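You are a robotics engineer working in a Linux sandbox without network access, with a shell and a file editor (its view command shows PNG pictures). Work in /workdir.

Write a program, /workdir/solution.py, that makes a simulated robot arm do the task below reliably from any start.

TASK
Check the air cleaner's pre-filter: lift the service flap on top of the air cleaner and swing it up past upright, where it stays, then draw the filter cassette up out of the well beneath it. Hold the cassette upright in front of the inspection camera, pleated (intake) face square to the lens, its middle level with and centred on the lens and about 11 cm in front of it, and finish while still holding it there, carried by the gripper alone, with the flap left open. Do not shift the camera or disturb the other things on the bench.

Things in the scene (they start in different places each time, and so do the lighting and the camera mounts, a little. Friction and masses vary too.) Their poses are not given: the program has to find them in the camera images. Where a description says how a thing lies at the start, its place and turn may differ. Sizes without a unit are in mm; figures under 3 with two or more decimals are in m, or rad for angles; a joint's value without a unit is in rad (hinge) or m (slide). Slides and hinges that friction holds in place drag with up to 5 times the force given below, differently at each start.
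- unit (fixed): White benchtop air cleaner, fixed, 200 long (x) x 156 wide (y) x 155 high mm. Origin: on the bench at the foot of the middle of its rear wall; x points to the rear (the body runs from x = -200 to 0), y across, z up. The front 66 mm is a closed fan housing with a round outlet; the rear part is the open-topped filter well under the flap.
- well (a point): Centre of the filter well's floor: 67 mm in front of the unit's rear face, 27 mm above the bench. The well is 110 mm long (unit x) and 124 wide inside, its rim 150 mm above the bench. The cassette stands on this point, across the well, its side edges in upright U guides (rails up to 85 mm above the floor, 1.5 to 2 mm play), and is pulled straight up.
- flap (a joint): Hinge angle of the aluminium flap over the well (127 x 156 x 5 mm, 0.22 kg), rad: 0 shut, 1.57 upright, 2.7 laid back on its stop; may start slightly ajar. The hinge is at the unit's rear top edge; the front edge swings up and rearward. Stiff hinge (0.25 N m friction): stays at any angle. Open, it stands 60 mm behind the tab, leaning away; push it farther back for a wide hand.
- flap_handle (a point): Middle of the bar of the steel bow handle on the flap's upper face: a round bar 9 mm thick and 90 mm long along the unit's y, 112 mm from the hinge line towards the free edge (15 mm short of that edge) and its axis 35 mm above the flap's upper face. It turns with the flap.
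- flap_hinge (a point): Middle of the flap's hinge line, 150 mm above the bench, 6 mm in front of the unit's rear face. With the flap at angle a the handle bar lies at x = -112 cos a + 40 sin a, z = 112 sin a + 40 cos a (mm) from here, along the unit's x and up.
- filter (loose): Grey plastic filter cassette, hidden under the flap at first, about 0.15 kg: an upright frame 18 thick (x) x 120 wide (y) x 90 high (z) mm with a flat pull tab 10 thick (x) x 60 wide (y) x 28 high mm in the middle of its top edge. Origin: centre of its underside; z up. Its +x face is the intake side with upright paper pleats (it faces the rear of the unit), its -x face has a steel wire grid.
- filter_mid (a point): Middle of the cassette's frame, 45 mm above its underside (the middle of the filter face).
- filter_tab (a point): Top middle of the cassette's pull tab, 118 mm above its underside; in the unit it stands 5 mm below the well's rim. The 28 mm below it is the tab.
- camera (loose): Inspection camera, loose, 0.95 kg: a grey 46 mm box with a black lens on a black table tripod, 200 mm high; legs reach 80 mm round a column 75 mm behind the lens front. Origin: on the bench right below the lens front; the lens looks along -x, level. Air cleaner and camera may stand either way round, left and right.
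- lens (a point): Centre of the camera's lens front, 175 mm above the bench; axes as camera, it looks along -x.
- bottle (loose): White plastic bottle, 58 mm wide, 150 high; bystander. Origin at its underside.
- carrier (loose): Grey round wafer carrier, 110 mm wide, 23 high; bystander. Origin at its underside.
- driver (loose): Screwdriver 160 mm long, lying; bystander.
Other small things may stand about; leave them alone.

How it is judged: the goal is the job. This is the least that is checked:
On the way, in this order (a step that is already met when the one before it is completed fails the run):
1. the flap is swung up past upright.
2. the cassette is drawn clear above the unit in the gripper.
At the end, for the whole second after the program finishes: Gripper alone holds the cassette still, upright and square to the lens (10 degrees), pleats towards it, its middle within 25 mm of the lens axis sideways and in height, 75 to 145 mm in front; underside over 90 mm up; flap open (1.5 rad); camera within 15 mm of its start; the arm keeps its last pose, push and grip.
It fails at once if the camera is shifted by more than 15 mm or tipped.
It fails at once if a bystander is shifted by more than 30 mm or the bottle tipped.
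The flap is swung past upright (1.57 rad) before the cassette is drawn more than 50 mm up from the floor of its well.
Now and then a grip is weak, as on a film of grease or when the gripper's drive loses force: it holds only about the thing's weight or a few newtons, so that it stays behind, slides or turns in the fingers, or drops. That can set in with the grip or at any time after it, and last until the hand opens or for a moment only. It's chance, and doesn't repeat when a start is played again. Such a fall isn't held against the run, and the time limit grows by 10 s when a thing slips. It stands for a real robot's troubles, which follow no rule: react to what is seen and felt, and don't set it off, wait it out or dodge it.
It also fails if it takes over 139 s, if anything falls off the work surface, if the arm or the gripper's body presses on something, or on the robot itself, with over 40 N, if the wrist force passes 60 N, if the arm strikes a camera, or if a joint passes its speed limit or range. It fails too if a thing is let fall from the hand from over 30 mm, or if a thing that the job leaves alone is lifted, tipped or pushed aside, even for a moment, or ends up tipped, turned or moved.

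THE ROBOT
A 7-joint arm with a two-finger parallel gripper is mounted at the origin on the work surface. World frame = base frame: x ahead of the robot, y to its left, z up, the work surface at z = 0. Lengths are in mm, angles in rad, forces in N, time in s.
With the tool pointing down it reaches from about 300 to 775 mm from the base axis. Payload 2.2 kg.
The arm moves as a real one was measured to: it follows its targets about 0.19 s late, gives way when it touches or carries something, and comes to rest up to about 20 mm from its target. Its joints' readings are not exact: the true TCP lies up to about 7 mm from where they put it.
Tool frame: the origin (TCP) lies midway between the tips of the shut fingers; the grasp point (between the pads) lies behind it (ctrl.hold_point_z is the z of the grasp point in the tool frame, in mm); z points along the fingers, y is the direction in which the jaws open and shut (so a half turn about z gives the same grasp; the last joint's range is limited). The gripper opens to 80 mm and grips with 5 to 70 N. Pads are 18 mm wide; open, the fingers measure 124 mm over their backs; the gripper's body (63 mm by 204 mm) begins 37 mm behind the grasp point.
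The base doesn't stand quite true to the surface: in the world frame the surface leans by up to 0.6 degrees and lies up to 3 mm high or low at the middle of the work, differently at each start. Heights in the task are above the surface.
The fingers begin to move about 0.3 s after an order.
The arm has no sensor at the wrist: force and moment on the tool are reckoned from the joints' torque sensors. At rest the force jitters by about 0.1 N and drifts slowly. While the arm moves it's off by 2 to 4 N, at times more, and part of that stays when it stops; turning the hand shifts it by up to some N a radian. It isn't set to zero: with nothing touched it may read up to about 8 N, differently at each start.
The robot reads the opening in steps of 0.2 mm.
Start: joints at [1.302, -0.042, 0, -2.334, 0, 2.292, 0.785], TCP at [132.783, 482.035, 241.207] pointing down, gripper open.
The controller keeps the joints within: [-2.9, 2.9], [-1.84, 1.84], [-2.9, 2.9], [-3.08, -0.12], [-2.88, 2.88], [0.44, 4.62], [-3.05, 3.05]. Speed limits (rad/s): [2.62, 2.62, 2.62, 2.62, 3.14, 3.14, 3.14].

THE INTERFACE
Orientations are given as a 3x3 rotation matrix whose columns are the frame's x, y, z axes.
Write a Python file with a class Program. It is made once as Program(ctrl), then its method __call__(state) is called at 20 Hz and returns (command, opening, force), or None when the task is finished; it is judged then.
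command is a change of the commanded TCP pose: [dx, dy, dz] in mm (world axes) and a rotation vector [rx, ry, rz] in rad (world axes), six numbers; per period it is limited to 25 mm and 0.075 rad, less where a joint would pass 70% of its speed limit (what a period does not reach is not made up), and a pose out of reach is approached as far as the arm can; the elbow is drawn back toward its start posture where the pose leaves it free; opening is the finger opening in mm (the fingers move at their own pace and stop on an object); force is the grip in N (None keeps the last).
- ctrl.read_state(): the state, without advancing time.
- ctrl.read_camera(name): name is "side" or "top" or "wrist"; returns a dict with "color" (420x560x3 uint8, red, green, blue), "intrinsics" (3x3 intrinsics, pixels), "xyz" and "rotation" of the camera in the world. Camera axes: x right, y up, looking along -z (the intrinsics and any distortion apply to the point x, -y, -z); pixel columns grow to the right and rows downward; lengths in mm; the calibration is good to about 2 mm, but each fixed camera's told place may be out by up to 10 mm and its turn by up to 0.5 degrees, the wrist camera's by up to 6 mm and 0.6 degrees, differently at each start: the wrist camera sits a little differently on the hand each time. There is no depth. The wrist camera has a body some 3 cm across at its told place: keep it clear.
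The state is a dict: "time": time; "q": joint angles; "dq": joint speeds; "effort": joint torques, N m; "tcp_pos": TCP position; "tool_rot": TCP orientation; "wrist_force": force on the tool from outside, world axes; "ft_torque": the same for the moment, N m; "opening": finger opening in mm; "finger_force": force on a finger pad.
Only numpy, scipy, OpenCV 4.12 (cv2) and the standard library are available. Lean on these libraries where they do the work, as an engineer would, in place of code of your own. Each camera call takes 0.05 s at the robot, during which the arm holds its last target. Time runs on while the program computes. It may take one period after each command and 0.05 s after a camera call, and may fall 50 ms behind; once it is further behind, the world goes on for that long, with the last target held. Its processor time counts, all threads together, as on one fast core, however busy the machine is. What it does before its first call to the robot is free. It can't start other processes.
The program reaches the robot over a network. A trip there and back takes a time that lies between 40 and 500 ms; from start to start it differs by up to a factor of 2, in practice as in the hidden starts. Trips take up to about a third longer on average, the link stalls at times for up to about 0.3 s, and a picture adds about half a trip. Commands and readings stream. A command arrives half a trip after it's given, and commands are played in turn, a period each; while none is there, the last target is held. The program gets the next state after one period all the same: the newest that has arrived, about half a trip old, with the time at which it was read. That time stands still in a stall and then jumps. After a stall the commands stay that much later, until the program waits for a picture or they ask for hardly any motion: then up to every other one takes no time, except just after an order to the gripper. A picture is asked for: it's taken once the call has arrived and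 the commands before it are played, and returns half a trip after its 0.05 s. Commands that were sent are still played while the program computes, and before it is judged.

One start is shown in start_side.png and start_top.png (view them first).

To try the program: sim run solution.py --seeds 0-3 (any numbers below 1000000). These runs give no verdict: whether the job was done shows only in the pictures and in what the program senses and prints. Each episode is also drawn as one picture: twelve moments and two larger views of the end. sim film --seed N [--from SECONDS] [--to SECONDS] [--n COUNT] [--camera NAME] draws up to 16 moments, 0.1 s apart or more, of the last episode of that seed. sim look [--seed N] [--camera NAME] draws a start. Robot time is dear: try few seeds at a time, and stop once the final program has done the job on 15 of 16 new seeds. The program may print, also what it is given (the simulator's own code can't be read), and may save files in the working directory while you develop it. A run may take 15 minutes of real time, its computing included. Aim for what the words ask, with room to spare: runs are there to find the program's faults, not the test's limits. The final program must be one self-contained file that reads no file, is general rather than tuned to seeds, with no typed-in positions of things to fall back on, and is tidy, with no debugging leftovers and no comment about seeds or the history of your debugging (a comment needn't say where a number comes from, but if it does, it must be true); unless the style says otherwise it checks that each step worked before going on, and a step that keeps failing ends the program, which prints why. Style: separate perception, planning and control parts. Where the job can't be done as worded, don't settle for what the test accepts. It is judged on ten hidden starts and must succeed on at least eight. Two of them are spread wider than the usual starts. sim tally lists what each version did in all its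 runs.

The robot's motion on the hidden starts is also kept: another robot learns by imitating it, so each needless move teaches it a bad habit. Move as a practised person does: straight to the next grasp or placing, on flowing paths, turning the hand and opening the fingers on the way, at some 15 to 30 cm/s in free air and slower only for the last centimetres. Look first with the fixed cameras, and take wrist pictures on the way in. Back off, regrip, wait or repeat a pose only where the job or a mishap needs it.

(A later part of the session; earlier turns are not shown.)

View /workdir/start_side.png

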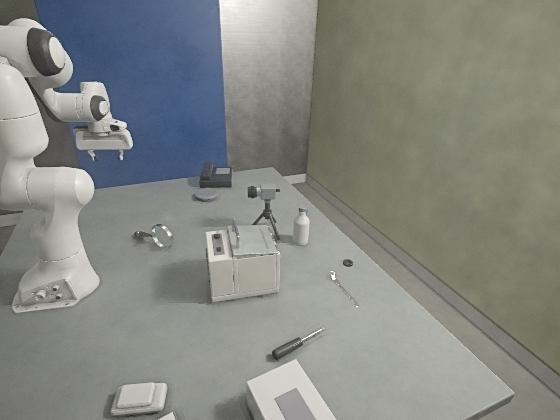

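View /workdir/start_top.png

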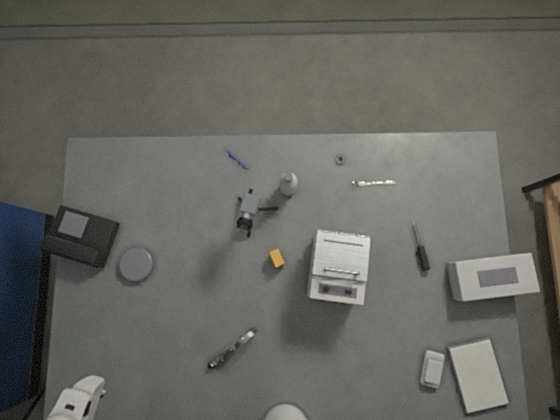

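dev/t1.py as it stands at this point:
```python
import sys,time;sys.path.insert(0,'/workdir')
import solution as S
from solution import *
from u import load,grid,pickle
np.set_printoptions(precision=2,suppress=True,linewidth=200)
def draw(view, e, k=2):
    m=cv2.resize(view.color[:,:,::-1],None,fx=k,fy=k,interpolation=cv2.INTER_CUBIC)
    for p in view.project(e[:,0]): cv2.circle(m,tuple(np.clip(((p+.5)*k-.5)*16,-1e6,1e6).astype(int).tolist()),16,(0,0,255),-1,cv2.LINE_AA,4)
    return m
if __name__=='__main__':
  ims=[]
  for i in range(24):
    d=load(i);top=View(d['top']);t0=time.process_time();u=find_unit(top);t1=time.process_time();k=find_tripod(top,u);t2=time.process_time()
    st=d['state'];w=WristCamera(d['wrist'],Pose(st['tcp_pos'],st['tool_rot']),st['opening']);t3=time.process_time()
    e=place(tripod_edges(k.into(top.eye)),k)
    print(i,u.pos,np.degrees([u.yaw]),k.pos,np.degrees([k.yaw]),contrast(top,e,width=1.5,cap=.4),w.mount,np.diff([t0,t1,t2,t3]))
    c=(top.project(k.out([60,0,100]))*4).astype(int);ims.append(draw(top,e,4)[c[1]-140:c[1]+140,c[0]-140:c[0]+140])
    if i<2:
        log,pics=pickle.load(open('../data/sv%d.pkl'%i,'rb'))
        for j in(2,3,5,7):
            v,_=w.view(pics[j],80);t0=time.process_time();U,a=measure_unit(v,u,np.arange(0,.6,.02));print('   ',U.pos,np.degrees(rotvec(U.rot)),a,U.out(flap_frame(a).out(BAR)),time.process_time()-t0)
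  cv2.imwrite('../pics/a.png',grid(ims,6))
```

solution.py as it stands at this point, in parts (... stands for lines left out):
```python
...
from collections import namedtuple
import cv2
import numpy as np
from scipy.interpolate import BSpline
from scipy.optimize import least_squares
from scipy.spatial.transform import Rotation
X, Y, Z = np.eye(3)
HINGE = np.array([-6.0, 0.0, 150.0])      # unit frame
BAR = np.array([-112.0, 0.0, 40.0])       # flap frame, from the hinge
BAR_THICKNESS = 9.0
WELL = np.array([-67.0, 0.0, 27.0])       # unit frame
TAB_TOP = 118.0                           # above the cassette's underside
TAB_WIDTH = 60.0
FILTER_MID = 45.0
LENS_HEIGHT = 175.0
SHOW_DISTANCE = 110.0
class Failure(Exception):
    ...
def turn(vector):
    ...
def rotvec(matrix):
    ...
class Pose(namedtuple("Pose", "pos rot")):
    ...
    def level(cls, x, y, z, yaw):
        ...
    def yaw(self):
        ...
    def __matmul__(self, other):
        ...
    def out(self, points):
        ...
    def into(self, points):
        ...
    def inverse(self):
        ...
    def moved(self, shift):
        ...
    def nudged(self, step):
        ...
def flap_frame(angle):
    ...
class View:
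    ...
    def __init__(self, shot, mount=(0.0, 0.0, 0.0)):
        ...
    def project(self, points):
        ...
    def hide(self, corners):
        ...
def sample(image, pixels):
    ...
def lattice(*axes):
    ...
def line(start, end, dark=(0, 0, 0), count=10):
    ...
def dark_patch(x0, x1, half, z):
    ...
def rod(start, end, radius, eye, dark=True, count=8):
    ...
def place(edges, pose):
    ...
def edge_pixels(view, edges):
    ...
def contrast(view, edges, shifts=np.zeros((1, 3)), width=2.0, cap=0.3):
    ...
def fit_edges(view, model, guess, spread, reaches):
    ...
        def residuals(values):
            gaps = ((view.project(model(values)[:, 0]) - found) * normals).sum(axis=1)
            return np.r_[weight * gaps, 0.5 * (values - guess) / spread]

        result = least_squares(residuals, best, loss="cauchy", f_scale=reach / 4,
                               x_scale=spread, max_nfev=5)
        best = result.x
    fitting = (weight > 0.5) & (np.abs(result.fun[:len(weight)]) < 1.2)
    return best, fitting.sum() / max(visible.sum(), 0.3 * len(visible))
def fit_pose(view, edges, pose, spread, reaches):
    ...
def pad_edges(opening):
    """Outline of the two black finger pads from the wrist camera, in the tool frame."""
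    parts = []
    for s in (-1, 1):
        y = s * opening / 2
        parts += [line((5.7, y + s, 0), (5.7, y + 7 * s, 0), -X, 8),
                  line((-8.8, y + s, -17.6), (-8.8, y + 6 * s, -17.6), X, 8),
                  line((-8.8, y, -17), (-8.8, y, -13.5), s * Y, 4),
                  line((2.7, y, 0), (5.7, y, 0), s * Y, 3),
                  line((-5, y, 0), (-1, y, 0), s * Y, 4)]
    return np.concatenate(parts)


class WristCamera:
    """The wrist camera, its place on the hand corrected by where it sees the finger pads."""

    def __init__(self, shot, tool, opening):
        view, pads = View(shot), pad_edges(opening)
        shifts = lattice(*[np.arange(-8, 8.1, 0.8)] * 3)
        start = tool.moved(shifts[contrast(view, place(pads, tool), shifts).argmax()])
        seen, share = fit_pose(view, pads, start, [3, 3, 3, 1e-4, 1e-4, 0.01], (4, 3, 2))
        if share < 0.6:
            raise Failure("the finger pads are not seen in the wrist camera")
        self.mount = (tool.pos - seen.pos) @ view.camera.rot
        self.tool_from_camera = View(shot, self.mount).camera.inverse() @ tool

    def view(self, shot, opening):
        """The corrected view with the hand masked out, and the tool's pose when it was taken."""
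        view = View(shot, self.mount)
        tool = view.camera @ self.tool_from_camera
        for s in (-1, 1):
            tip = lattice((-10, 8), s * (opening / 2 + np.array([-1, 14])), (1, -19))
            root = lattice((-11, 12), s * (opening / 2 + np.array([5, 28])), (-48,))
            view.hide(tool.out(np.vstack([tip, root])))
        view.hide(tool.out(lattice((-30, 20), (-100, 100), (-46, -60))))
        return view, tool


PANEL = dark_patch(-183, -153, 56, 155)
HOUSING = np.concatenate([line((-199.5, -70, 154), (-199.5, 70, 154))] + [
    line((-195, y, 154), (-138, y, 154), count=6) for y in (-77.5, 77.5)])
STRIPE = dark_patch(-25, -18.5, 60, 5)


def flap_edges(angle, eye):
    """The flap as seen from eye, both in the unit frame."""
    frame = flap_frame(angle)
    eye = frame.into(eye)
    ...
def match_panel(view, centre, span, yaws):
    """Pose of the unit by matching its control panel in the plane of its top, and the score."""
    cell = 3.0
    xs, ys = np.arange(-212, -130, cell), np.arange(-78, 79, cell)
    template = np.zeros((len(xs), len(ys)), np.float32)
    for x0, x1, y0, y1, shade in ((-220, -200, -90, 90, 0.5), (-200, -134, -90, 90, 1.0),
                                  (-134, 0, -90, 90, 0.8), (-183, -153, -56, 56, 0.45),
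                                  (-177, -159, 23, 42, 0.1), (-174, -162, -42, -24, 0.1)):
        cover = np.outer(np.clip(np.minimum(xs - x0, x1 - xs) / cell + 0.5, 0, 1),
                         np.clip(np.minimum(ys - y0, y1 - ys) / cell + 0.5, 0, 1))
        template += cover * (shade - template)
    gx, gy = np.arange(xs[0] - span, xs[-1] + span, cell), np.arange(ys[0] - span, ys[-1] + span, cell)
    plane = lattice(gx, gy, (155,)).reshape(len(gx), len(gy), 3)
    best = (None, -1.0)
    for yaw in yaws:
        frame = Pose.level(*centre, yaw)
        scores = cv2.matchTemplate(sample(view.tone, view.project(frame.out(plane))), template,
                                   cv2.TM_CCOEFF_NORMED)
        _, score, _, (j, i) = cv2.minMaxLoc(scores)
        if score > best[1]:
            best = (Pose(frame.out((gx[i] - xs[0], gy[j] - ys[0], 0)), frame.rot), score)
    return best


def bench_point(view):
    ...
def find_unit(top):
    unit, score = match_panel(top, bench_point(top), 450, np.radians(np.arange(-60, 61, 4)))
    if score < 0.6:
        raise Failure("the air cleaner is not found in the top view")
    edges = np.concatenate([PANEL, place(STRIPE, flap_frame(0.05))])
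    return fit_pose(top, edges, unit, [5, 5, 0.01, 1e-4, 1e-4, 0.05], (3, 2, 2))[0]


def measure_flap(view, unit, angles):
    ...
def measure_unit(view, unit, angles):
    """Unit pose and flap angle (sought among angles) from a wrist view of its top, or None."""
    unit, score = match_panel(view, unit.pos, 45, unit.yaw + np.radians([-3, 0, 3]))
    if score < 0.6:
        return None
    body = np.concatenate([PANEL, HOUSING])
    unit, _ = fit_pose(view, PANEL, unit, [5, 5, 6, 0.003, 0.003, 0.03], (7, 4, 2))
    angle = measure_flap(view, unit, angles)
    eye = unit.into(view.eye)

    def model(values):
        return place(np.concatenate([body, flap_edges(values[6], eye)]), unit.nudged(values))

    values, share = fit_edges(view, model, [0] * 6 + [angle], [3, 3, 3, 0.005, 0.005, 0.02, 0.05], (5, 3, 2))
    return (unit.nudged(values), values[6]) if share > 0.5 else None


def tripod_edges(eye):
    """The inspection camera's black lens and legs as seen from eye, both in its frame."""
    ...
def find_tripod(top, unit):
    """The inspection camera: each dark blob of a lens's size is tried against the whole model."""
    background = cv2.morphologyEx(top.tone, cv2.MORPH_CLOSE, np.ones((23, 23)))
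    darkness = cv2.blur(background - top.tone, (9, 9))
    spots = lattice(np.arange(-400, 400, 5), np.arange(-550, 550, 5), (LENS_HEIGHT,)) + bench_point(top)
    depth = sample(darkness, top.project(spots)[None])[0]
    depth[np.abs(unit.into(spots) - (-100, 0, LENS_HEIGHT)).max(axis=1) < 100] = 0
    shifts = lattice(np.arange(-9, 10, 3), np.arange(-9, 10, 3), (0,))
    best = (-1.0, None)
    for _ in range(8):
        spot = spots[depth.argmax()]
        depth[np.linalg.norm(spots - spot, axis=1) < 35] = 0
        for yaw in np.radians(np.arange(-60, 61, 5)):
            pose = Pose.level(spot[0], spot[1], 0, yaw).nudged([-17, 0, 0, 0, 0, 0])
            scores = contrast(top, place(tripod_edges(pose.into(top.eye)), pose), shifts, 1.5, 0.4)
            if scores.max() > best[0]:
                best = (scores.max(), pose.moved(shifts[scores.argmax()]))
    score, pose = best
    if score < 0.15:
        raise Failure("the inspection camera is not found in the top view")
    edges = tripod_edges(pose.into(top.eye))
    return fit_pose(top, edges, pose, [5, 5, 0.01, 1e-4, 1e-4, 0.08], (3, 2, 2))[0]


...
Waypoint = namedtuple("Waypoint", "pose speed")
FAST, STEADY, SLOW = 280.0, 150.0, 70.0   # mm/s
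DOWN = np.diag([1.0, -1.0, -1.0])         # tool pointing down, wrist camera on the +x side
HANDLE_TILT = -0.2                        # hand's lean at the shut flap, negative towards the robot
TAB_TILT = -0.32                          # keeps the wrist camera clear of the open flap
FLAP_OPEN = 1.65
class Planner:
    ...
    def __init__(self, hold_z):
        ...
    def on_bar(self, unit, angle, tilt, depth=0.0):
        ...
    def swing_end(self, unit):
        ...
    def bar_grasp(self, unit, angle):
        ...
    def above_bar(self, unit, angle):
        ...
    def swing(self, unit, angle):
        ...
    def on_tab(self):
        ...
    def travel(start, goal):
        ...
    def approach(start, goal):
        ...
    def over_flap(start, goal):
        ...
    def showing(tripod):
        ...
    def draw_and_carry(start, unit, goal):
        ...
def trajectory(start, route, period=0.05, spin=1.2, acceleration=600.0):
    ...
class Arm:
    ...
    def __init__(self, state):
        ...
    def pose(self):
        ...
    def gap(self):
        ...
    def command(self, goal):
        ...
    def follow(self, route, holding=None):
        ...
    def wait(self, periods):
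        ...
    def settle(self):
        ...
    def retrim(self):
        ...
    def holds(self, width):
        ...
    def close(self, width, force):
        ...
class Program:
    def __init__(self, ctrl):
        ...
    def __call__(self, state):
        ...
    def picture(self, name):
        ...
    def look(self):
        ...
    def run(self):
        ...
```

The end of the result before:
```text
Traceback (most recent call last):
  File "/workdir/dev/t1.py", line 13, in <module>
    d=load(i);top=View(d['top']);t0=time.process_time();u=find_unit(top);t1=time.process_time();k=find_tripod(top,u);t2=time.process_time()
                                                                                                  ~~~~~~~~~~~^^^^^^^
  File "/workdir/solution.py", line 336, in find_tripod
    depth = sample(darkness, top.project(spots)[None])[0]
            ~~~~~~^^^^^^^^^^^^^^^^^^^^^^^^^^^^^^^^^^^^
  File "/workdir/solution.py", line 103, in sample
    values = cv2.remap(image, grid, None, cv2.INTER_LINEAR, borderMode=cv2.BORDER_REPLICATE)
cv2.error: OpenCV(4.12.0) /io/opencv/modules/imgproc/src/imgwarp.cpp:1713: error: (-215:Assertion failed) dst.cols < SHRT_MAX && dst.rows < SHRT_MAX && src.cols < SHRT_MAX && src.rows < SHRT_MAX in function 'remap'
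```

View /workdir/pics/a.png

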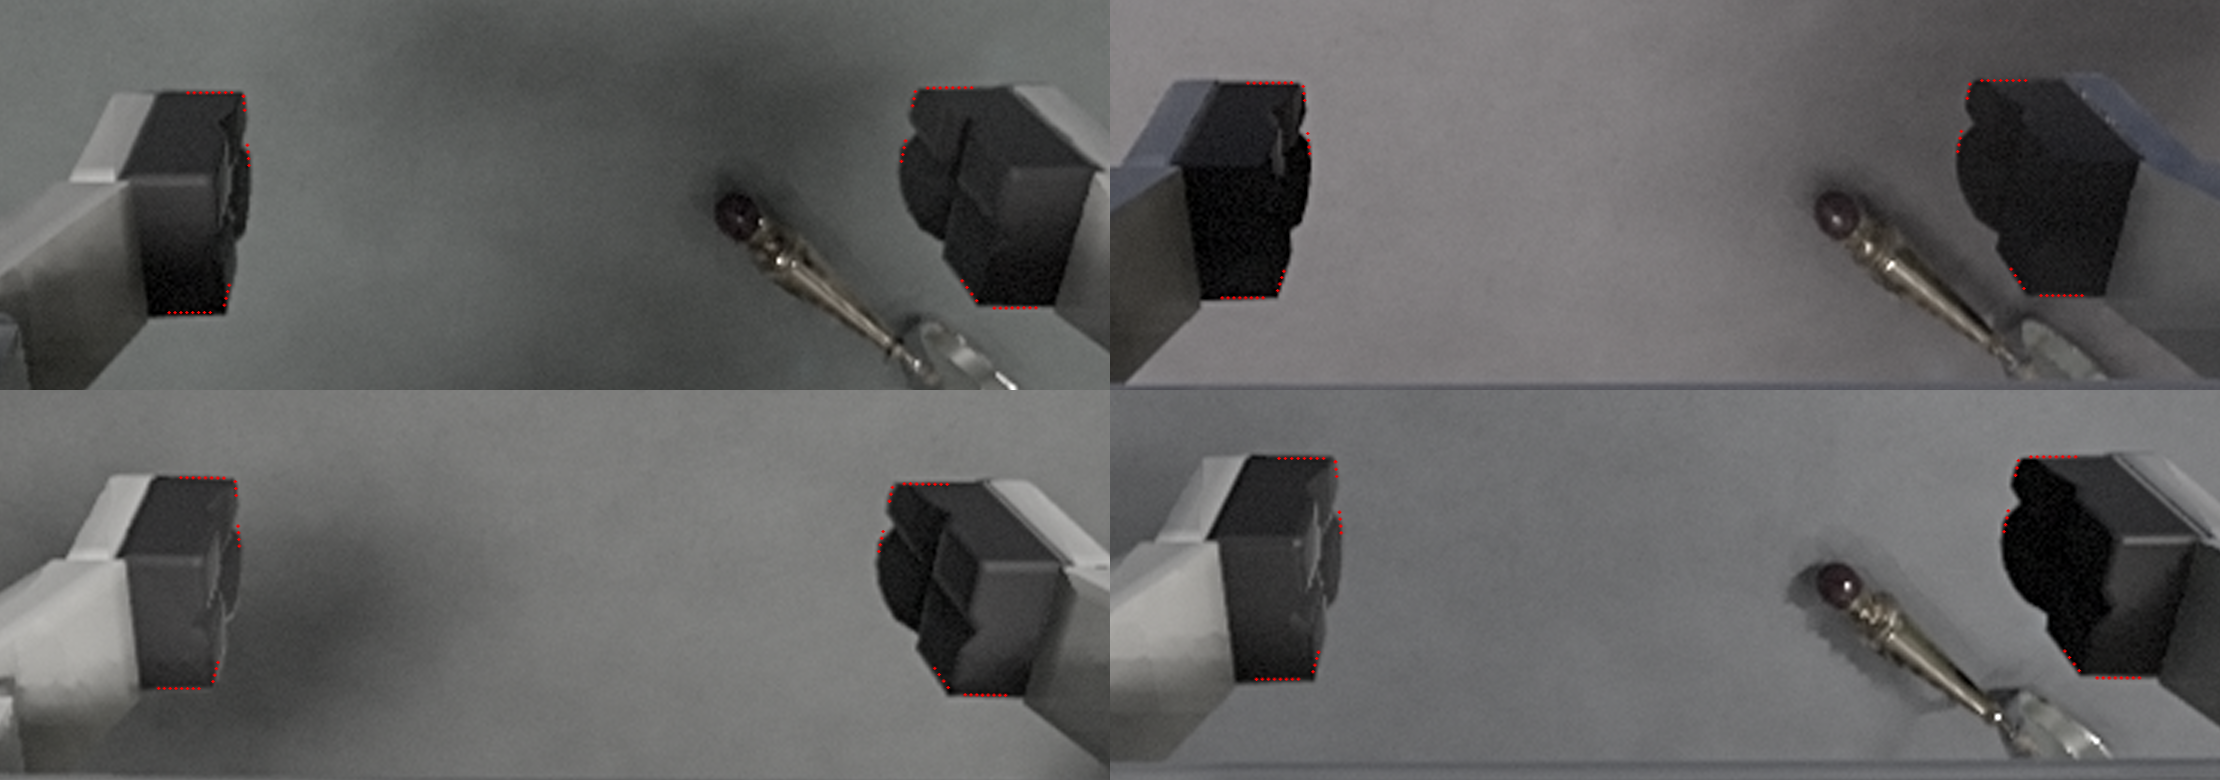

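```bash
cd /workdir; python3 - <<'E'
s=open('solution.py').read()
s=s.replace("np.arange(-400, 400, 5), np.arange(-550, 550, 5)","np.arange(-400, 400, 6), np.arange(-550, 550, 6)").replace("top.project(spots)[None])[0]","top.project(spots))")
open('solution.py','w').write(s)
E
cd dev; python3 t1.py
```

View /workdir/pics/a.png

```text
0 [624.67 183.89  -0.  ] [-17.] [ 591.53 -143.71   -0.  ] [6.87] [0.35] [-1.37  1.95  1.12] [0.95 0.65 0.16]
    [624.15 176.91   3.81] [  0.01   0.12 -17.34] 0.017029483480972354 [512.57 211.79 195.96] 0.1266137989999998
    [624.26 176.4    3.78] [ -0.18   0.03 -17.25] 0.01584559316358251 [512.37 211.78 195.55] 0.1204271819999998
    [622.74 177.34   4.33] [ -0.39   0.12 -17.17] 0.01143248629429478 [511.02 213.24 195.72] 0.1253296129999999
    [611.33 187.16 -10.48] [  1.09   3.4  -16.59] 0.272586733137156 [524.9  210.55 214.09] 0.11484699500000017
1 [ 591.49 -192.41   -0.  ] [15.58] [593.46 143.71  -0.  ] [-2.9] [0.33] [4.86 1.08 1.68] [0.53 0.6  0.21]
    [ 602.4  -222.37   -0.81] [-1.63  1.09 14.69] 0.10354618278636628 [ 495.92 -244.92  202.97] 0.17129890999999997
    [ 602.81 -222.24   -0.94] [-1.62  0.86 14.75] 0.10884225453184318 [ 495.84 -244.93  202.98] 0.17806585299999966
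    [ 605.72 -212.36    7.81] [ 0.11 -0.45 14.9 ] 0.09991318933989492 [ 494.58 -242.13  207.87] 0.16884720699999978
    [ 599.81 -216.14   -0.7 ] [-1.3  0.5 15.2] 0.12662772156533142 [ 492.83 -240.7   204.37] 0.18871042999999954
2 [603.25 185.76  -0.  ] [-14.13] [ 628.99 -158.71   -0.  ] [-15.65] [0.34] [0.13 2.61 3.39] [0.71 0.48 0.13]
3 [ 583.5  -212.36   -0.  ] [3.] [634.68 140.82  -0.  ] [-11.36] [0.38] [ 0.48 -1.18 -0.79] [0.54 0.42 0.15]
4 [ 579.59 -208.05   -0.  ] [-7.36] [633.33 207.09  -0.  ] [-19.63] [0.36] [-0.64 -6.06  2.89] [0.52 0.46 0.14]
5 [631.05 201.26  -0.  ] [-15.28] [ 542.43 -200.71   -0.  ] [-11.77] [0.33] [ 0.7  -3.95  5.8 ] [0.52 0.43 0.18]
6 [608.74 185.44  -0.  ] [-4.19] [ 623.98 -171.31   -0.  ] [-5.54] [0.33] [-1.08 -0.29 -2.56] [0.53 0.4  0.12]
7 [600.68 234.52  -0.  ] [9.76] [ 565.89 -300.98   -0.  ] [-5.28] [0.35] [2.95 0.37 0.73] [0.54 0.41 0.13]
8 [ 632.58 -163.7    -0.  ] [9.24] [600.23 238.31  -0.  ] [14.15] [0.35] [-1.53 -0.77  0.02] [0.48 0.41 0.14]
9 [ 594.72 -172.72   -0.  ] [-8.98] [579.74 250.15  -0.  ] [13.9] [0.34] [ 2.63 -1.34 -0.08] [0.53 0.46 0.18]
10 [638.17 177.07  -0.  ] [-12.19] [ 526.25 -315.     -0.  ] [12.09] [0.36] [4.56 1.31 5.79] [0.51 0.43 0.12]
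11 [573.73 198.93  -0.  ] [-16.13] [ 568.16 -118.63   -0.  ] [-13.03] [0.35] [-0.73  2.53  4.65] [0.51 0.41 0.15]
12 [ 591.47 -159.64   -0.  ] [-8.14] [652.09 125.81  -0.  ] [-17.19] [0.35] [-2.01 -0.4  -1.11] [0.52 0.44 0.16]
13 [ 597.71 -212.42   -0.  ] [-10.9] [581.83 285.15  -0.  ] [-12.12] [0.33] [ 1.08 -2.21 -2.08] [0.56 0.44 0.15]
14 [ 614.43 -187.96   -0.  ] [12.66] [608.52  89.71  -0.  ] [7.47] [0.35] [-0.65  1.46  1.64] [0.5  0.45 0.16]
15 [619.86 229.66  -0.  ] [-15.45] [ 592.92 -128.23   -0.  ] [-5.24] [0.32] [ 6.14 -1.66 -2.03] [0.51 0.46 0.14]
16 [ 610.01 -245.64   -0.  ] [-5.12] [628.09  85.88  -0.  ] [12.07] [0.35] [ 1.97  2.47 -0.11] [0.56 0.47 0.14]
17 [619.31 180.18  -0.  ] [-4.6] [ 616.38 -204.35   -0.  ] [6.24] [0.33] [ 1.97 -3.74 -3.2 ] [0.69 0.63 0.19]
18 [ 637.96 -189.2    -0.  ] [-14.4] [616.31 192.61  -0.  ] [3.73] [0.3] [-0.14  3.21 -1.11] [0.63 0.54 0.15]
19 [ 604.07 -173.67   -0.  ] [-15.05] [620.5  149.51  -0.  ] [2.17] [0.35] [3.71 0.36 2.21] [0.5  0.44 0.14]
20 [ 601.57 -241.4    -0.  ] [1.48] [594.18  86.98  -0.  ] [17.11] [0.36] [ 0.48 -1.29 -0.52] [0.53 0.48 0.21]
21 [634.96 220.3   -0.  ] [-14.16] [ 625.92 -141.18   -0.  ] [-13.69] [0.33] [ 0.87 -2.87 -0.6 ] [0.68 0.43 0.14]
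22 [ 602.74 -165.99   -0.  ] [4.96] [615.12 192.64  -0.  ] [11.81] [0.34] [0.2  0.13 3.97] [0.52 0.43 0.16]
23 [621.08 204.63  -0.  ] [-14.19] [ 587.84 -270.32   -0.  ] [-11.58] [0.35] [ 0.35  1.04 -2.76] [0.52 0.5  0.13]
```

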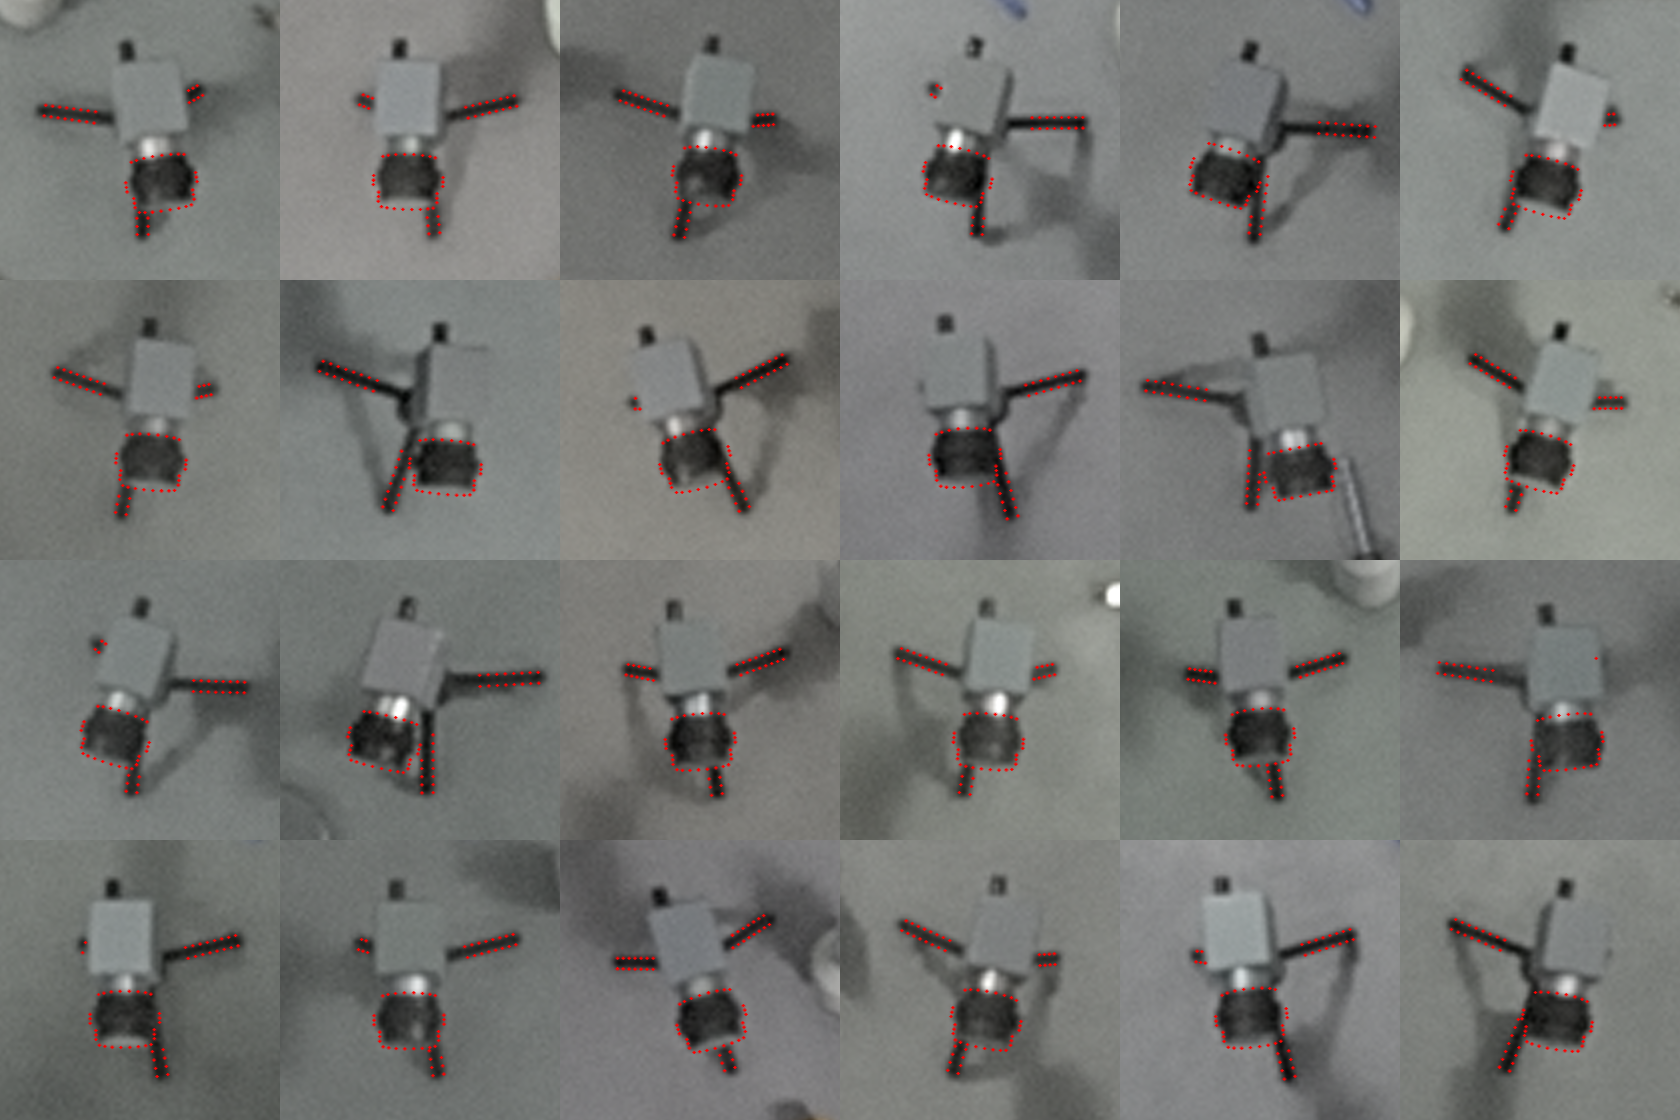

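```bash
cd /workdir/dev; cat > t2.py <<'E'
from t1 import *
ims=[]
for i,j in((0,3),(0,7),(1,3),(1,5)):
    d=load(i);top=View(d['top']);u=find_unit(top);st=d['state'];w=WristCamera(d['wrist'],Pose(st['tcp_pos'],st['tool_rot']),st['opening'])
    log,pics=pickle.load(open('../data/sv%d.pkl'%i,'rb'))
    v,_=w.view(pics[j],80);U,a=measure_unit(v,u,np.arange(0,.6,.02));print('   ',U.pos,np.degrees(rotvec(U.rot)),a,U.out(flap_frame(a).out(BAR)))
    m=draw(v,place(np.concatenate([PANEL,HOUSING,flap_edges(a,U.into(v.eye))]),U),3)
    ims.append(m[280:1180,480:1580])
cv2.imwrite('../pics/a.png',grid(ims,2))
E
python3 t2.py
```

View /workdir/pics/a.png

```text
    [624.26 176.4    3.78] [ -0.18   0.03 -17.25] 0.01584559316358251 [512.37 211.78 195.55]
    [611.33 187.16 -10.48] [  1.09   3.4  -16.59] 0.272586733137156 [524.9  210.55 214.09]
    [ 602.81 -222.24   -0.94] [-1.62  0.86 14.75] 0.10884225453184318 [ 495.84 -244.93  202.98]
    [ 605.72 -212.36    7.81] [ 0.11 -0.45 14.9 ] 0.09991318933989492 [ 494.58 -242.13  207.87]
```

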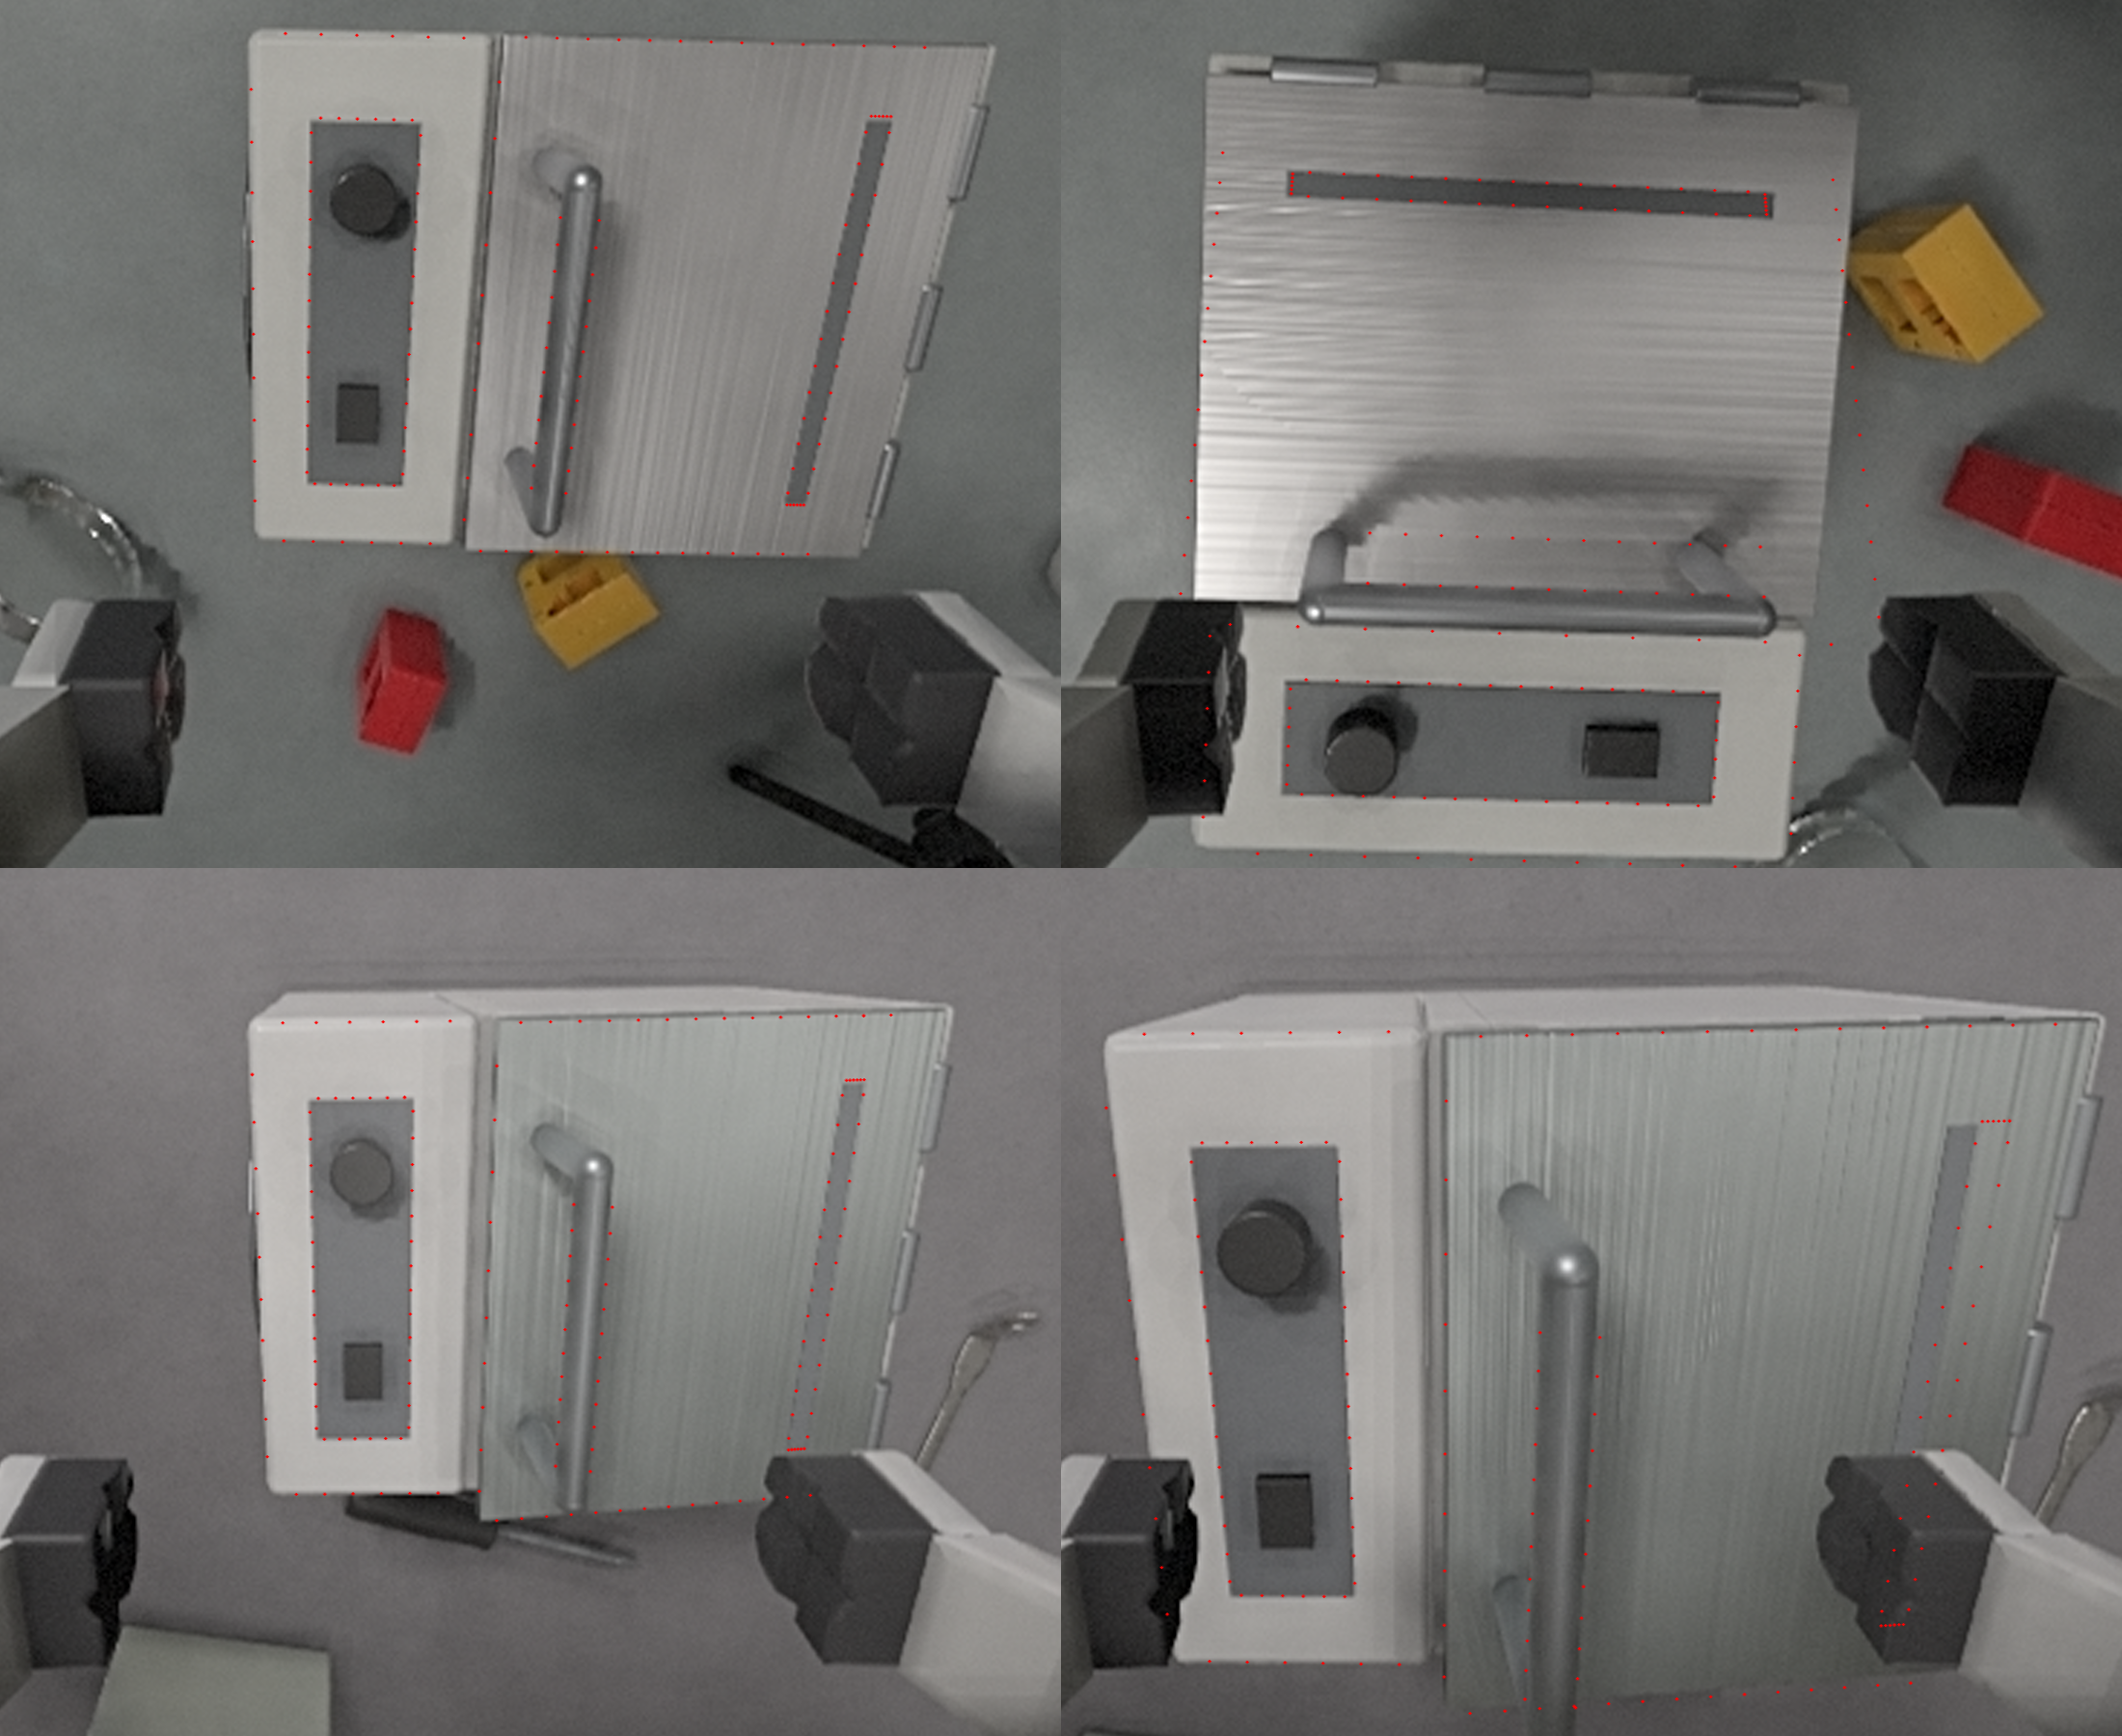

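```bash
cd /workdir/dev; cat > t3.py <<'E'
from t1 import *
def M(x,U):
    U=U.nudged(x[:6])
    def f(eye):
        fr=flap_frame(x[6]);e=fr.into(U.into(eye))
        h=x[13];
        fl=np.concatenate([line((-125,y,5),(-10,y,5),count=14) for y in(-78,78)]+[line((-127,-74,5),(-127,74,5)),dark_patch(x[10],x[11],x[12],5),rod(BAR-40*Y,BAR+40*Y,4.5,e,False,12)])
        return place(np.concatenate([dark_patch(x[7],x[8],x[9],155.3),line((x[14],-70,154),(x[14],70,154)),line((-195,-h,154),(-138,-h,154)),line((-195,h,154),(-138,h,154)),place(fl,fr)]),U)
    return f
for i,U,a in((0,Pose.level(623.9,177.3,5,np.radians(-17.2)),.02),(1,Pose.level(604,-215,4,np.radians(14.8)),.1)):
    d=load(i);st=d['state'];w=WristCamera(d['wrist'],Pose(st['tcp_pos'],st['tool_rot']),st['opening'])
    log,pics=pickle.load(open('../data/sv%d.pkl'%i,'rb'))
    for j in(2,3,5,7):
        v,_=w.view(pics[j],80)
        u,_=match_panel(v,U.pos,45,[U.yaw]);u,_=fit_pose(v,dark_patch(-182,-152,55,155.3),u,[5,5,6,1e-4,1e-4,.03],(7,4,2))
        x,q=fit_edges(v,lambda x:M(x,u)(v.eye),[0]*6+[a,-182,-152,55,-25,-18.5,59,77.5,-199.5],[3,3,3,.002,.002,.02,.05,.5,.5,.5,1,1,1,.5,.5],(5,4,3,2,2))
        V=u.nudged(x);print(i,j,u.pos,V.out([-100,0,155]),np.degrees(rotvec(V.rot)),x[6].round(3),x[7:],q)
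E
python3 t3.py
```

```text
0 2 [623.76 177.88   5.92] [529.64 206.52 159.07] [ -0.15  -1.23 -17.23] 0.022 [-183.47 -153.3    55.13  -27.05  -20.25   58.82   78.34 -200.95] 0.9709302325581395
0 3 [623.67 177.65   5.88] [529.72 206.37 159.02] [ -0.23  -1.48 -17.17] 0.018 [-183.75 -153.62   55.18  -27.3   -20.59   58.59   78.52 -200.94] 0.9767441860465116
0 5 [622.65 179.09   6.51] [528.37 207.76 161.03] [ -0.05  -0.1  -17.12] -0.002 [-183.48 -153.54   55.19  -26.98  -20.17   58.79   78.15 -199.54] 0.9530201342281879
0 7 [620.05 174.87   4.61] [522.3  202.72 156.09] [  0.88  -0.08 -16.54] 0.098 [-182.53 -152.08   54.73  -24.6   -18.27   60.02   78.42 -199.5 ] 0.6148648648648649
1 2 [ 603.24 -215.6     6.98] [ 506.54 -241.04  161.97] [-0.09  0.03 15.18] 0.088 [-181.68 -152.27   55.33  -27.49  -20.95   58.02   77.54 -198.79] 0.875
1 3 [ 603.17 -215.77    6.67] [ 507.55 -240.24  162.62] [-0.07  0.08 15.19] 0.09 [-182.99 -153.6    54.81  -30.62  -23.54   57.68   77.12 -199.74] 0.96875
1 5 [ 603.62 -212.33    7.75] [ 508.71 -237.22  162.34] [-0.02  0.03 15.12] 0.078 [-183.78 -154.14   54.84  -25.44  -18.41   58.21   77.08 -199.37] 0.8582089552238806
1 7 [ 602.67 -213.36    5.58] [ 506.21 -238.24  158.69] [-0.06  0.07 15.04] 0.096 [-183.55 -153.07   55.39  -27.21  -21.18   58.44   77.8  -199.5 ] 1.0
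```

```bash
cd /workdir; python3 - <<'E'
s=open('solution.py').read()
s=s.replace("dark_patch(-183, -153, 56, 155)","dark_patch(-183.5, -153.5, 55, 155.3)").replace("(-183, -153, -56, 56, 0.45)","(-183.5, -153.5, -55, 55, 0.45)")
s=s.replace("dark_patch(-25, -18.5, 60, 5)","dark_patch(-27, -20.5, 58.6, 5)").replace("(-77.5, 77.5)","(-78, 78)").replace("-199.5","-200")
s=s.replace("""            return np.r_[weight * gaps, 0.5 * (values - guess) / spread]

        result = least_squares(residuals, best, loss="cauchy", f_scale=reach / 4,
                               x_scale=spread, max_nfev=5)
        best = result.x
    fitting = (weight > 0.5) & (np.abs(result.fun[:len(weight)]) < 1.2)
""","""            robust = reach / 5 * np.arctan(5 * gaps / reach)
            return np.r_[weight * robust, 0.5 * (values - guess) / spread]

        best = least_squares(residuals, best, x_scale=spread, max_nfev=6).x
    gaps = ((view.project(model(best)[:, 0]) - found) * normals).sum(axis=1)
    fitting = (weight > 0.5) & (np.abs(gaps) < 1.2)
""")
s=s.replace("""    angle = measure_flap(view, unit, angles)
""","""    unit, _ = fit_pose(view, body, unit, [2, 2, 2, 0.003, 0.003, 0.01], (3, 2))
    angle = measure_flap(view, unit, angles)
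""").replace("[3, 3, 3, 0.005, 0.005, 0.02, 0.05]","[2, 2, 2, 0.003, 0.003, 0.02, 0.05]")
s=s.replace("np.radians(np.arange(-60, 61, 4))","np.radians(np.arange(-48, 49, 6))").replace("np.radians(np.arange(-60, 61, 5))","np.radians(np.arange(-48, 49, 6))")
open('solution.py','w').write(s)
E
cat > dev/wrap.py <<'E'
_P=Program
class _C:
    def __init__(s,c): s.c=c; s.pics=[]; s.hold_point_z=c.hold_point_z
    def read_state(s): return s.c.read_state()
    def read_camera(s,n):
        d=s.c.read_camera(n); e=dict(d); e['name']=n; e['st']=s.c.read_state(); s.pics.append(e); return d
class Program(_P):
    def __init__(s,c):
        np.set_printoptions(precision=2,suppress=True,linewidth=200)
        s._c=_C(c); _P.__init__(s,s._c); s._log=[]
    def __call__(s,st):
        import pickle,time,traceback
        try: r=_P.__call__(s,st)
        except Exception: print(traceback.format_exc()); r=None
        s._log.append((st,tuple(s.arm.goal),tuple(s.arm.sent),s.arm.opening))
        if not hasattr(s,'_f'): s._f='/workdir/data/run_%d.pkl'%time.time_ns()
        if r is None: pickle.dump((s._log,s._c.pics),open(s._f,'wb'))
        return r
E
cat > dev/go.sh <<'E'
#!/bin/bash
# usage: go.sh first last [extra wrapper]
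cd /workdir; cat solution.py dev/wrap.py $3 > dev/logged.py
one(){ s=$1; sed "s#run_%d.pkl'%time.time_ns()#r$s.pkl'#" dev/logged.py > dev/logged_$s.py; rm -f data/r$s.pkl; sim run dev/logged_$s.py --seeds $s > dev/out_$s.txt 2>&1; rm dev/logged_$s.py; }
for s in $(seq $1 $2); do one $s; grep -v '^1 run' dev/out_$s.txt; done
E
chmod +x dev/go.sh; cd dev; python3 t1.py | head -12; ./go.sh 0 1
```

```text
0 [625.79 182.68  -0.  ] [-17.28] [ 591.25 -143.77   -0.  ] [6.69] [0.34] [-1.4   1.91  1.25] [0.36 0.29 0.16]
    [625.03 177.17   6.63] [  0.05  -0.01 -17.31] 0.0017099658262898548 [512.39 212.09 196.82] 0.20224333999999988
    [625.19 176.89   6.6 ] [ -0.    -0.07 -17.29] -0.0015417205135001045 [512.24 212.02 196.28] 0.23626729099999988
    [624.27 177.9    6.61] [ -0.18  -0.14 -17.11] -0.003093294596168031 [511.02 213.3  195.93] 0.2243160569999998
    [621.05 173.57   4.32] [  0.07  -0.31 -16.43] 0.08273575604410852 [510.3  205.81 202.85] 0.23092916299999988
1 [ 592.53 -191.32   -0.  ] [15.83] [593.22 143.72  -0.  ] [-2.76] [0.33] [4.84 1.15 1.82] [0.34 0.35 0.15]
    [ 604.23 -215.48    4.54] [-0.29  0.13 15.29] 0.0314871258866492 [ 491.97 -245.22  198.38] 0.1635596270000006
    [ 604.2  -215.52    4.15] [-0.29  0.12 15.29] 0.028532139905330656 [ 491.78 -245.3   197.65] 0.15912271300000036
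    [ 604.51 -213.02    4.62] [-0.31  0.08 15.14] 0.018978632564111787 [ 491.49 -242.56  196.99] 0.15900890200000006
    [ 602.7  -212.81    3.18] [-0.15  0.01 14.95] 0.10074926012406657 [ 493.08 -241.54  204.29] 0.1775240939999998
2 [604.67 186.18  -0.  ] [-13.81] [ 629.03 -158.51   -0.  ] [-15.74] [0.34] [0.16 2.73 3.58] [0.28 0.32 0.13]
3 [ 584.71 -213.45   -0.  ] [2.5] [634.7  140.87  -0.  ] [-11.37] [0.38] [ 0.51 -1.08 -0.67] [0.27 0.29 0.14]
seed 0: ran (25.78 s, 0.42 s of it while the program computed)
  peaks (forces smoothed over 0.04 s; joint_speed as a share of its limit): {'wrist_N': 12.92, 'joint_speed': 0.58}
  printed:
    unit [625.79 182.68  -0.  ] -0.30163515553059556 [624.68 180.47   7.19] [ 0.  -0.  -0.3] 0.0026822710688192875 0.7333333333333334
    bar True 8.398 [-2.39  5.62  0.1 ]
    tab True 59.773999999999994 [-0.92  0.93  1.78]
    end 59.526999999999994 [-2.69  2.74 -1.09] [ 591.79 -146.15    7.19] 0.12183419972519699
seed 0 drawn, picture: /workdir/pics/film_27_0.png
seed 1: ran (7.48 s, 0.22 s of it while the program computed)
  peaks (forces smoothed over 0.04 s; joint_speed as a share of its limit): {'wrist_N': 1.29, 'joint_speed': 0.33}
  printed:
    Traceback (most recent call last):
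      File "/workdir/dev/logged_1.py", line 628, in __call__
        try: r=_P.__call__(s,st)
               ~~~~~~~~~~~^^^^^^
      File "/workdir/dev/logged_1.py", line 560, in __call__
        return next(self.steps, None)
      File "/workdir/dev/logged_1.py", line 586, in run
        unit, angle = measure_unit(view, rough, np.arange(0, 0.6, 0.02))
        ^^^^^^^^^^^
    TypeError: cannot unpack non-iterable NoneType object
seed 1 drawn, picture: /workdir/pics/film_28_1.png
```

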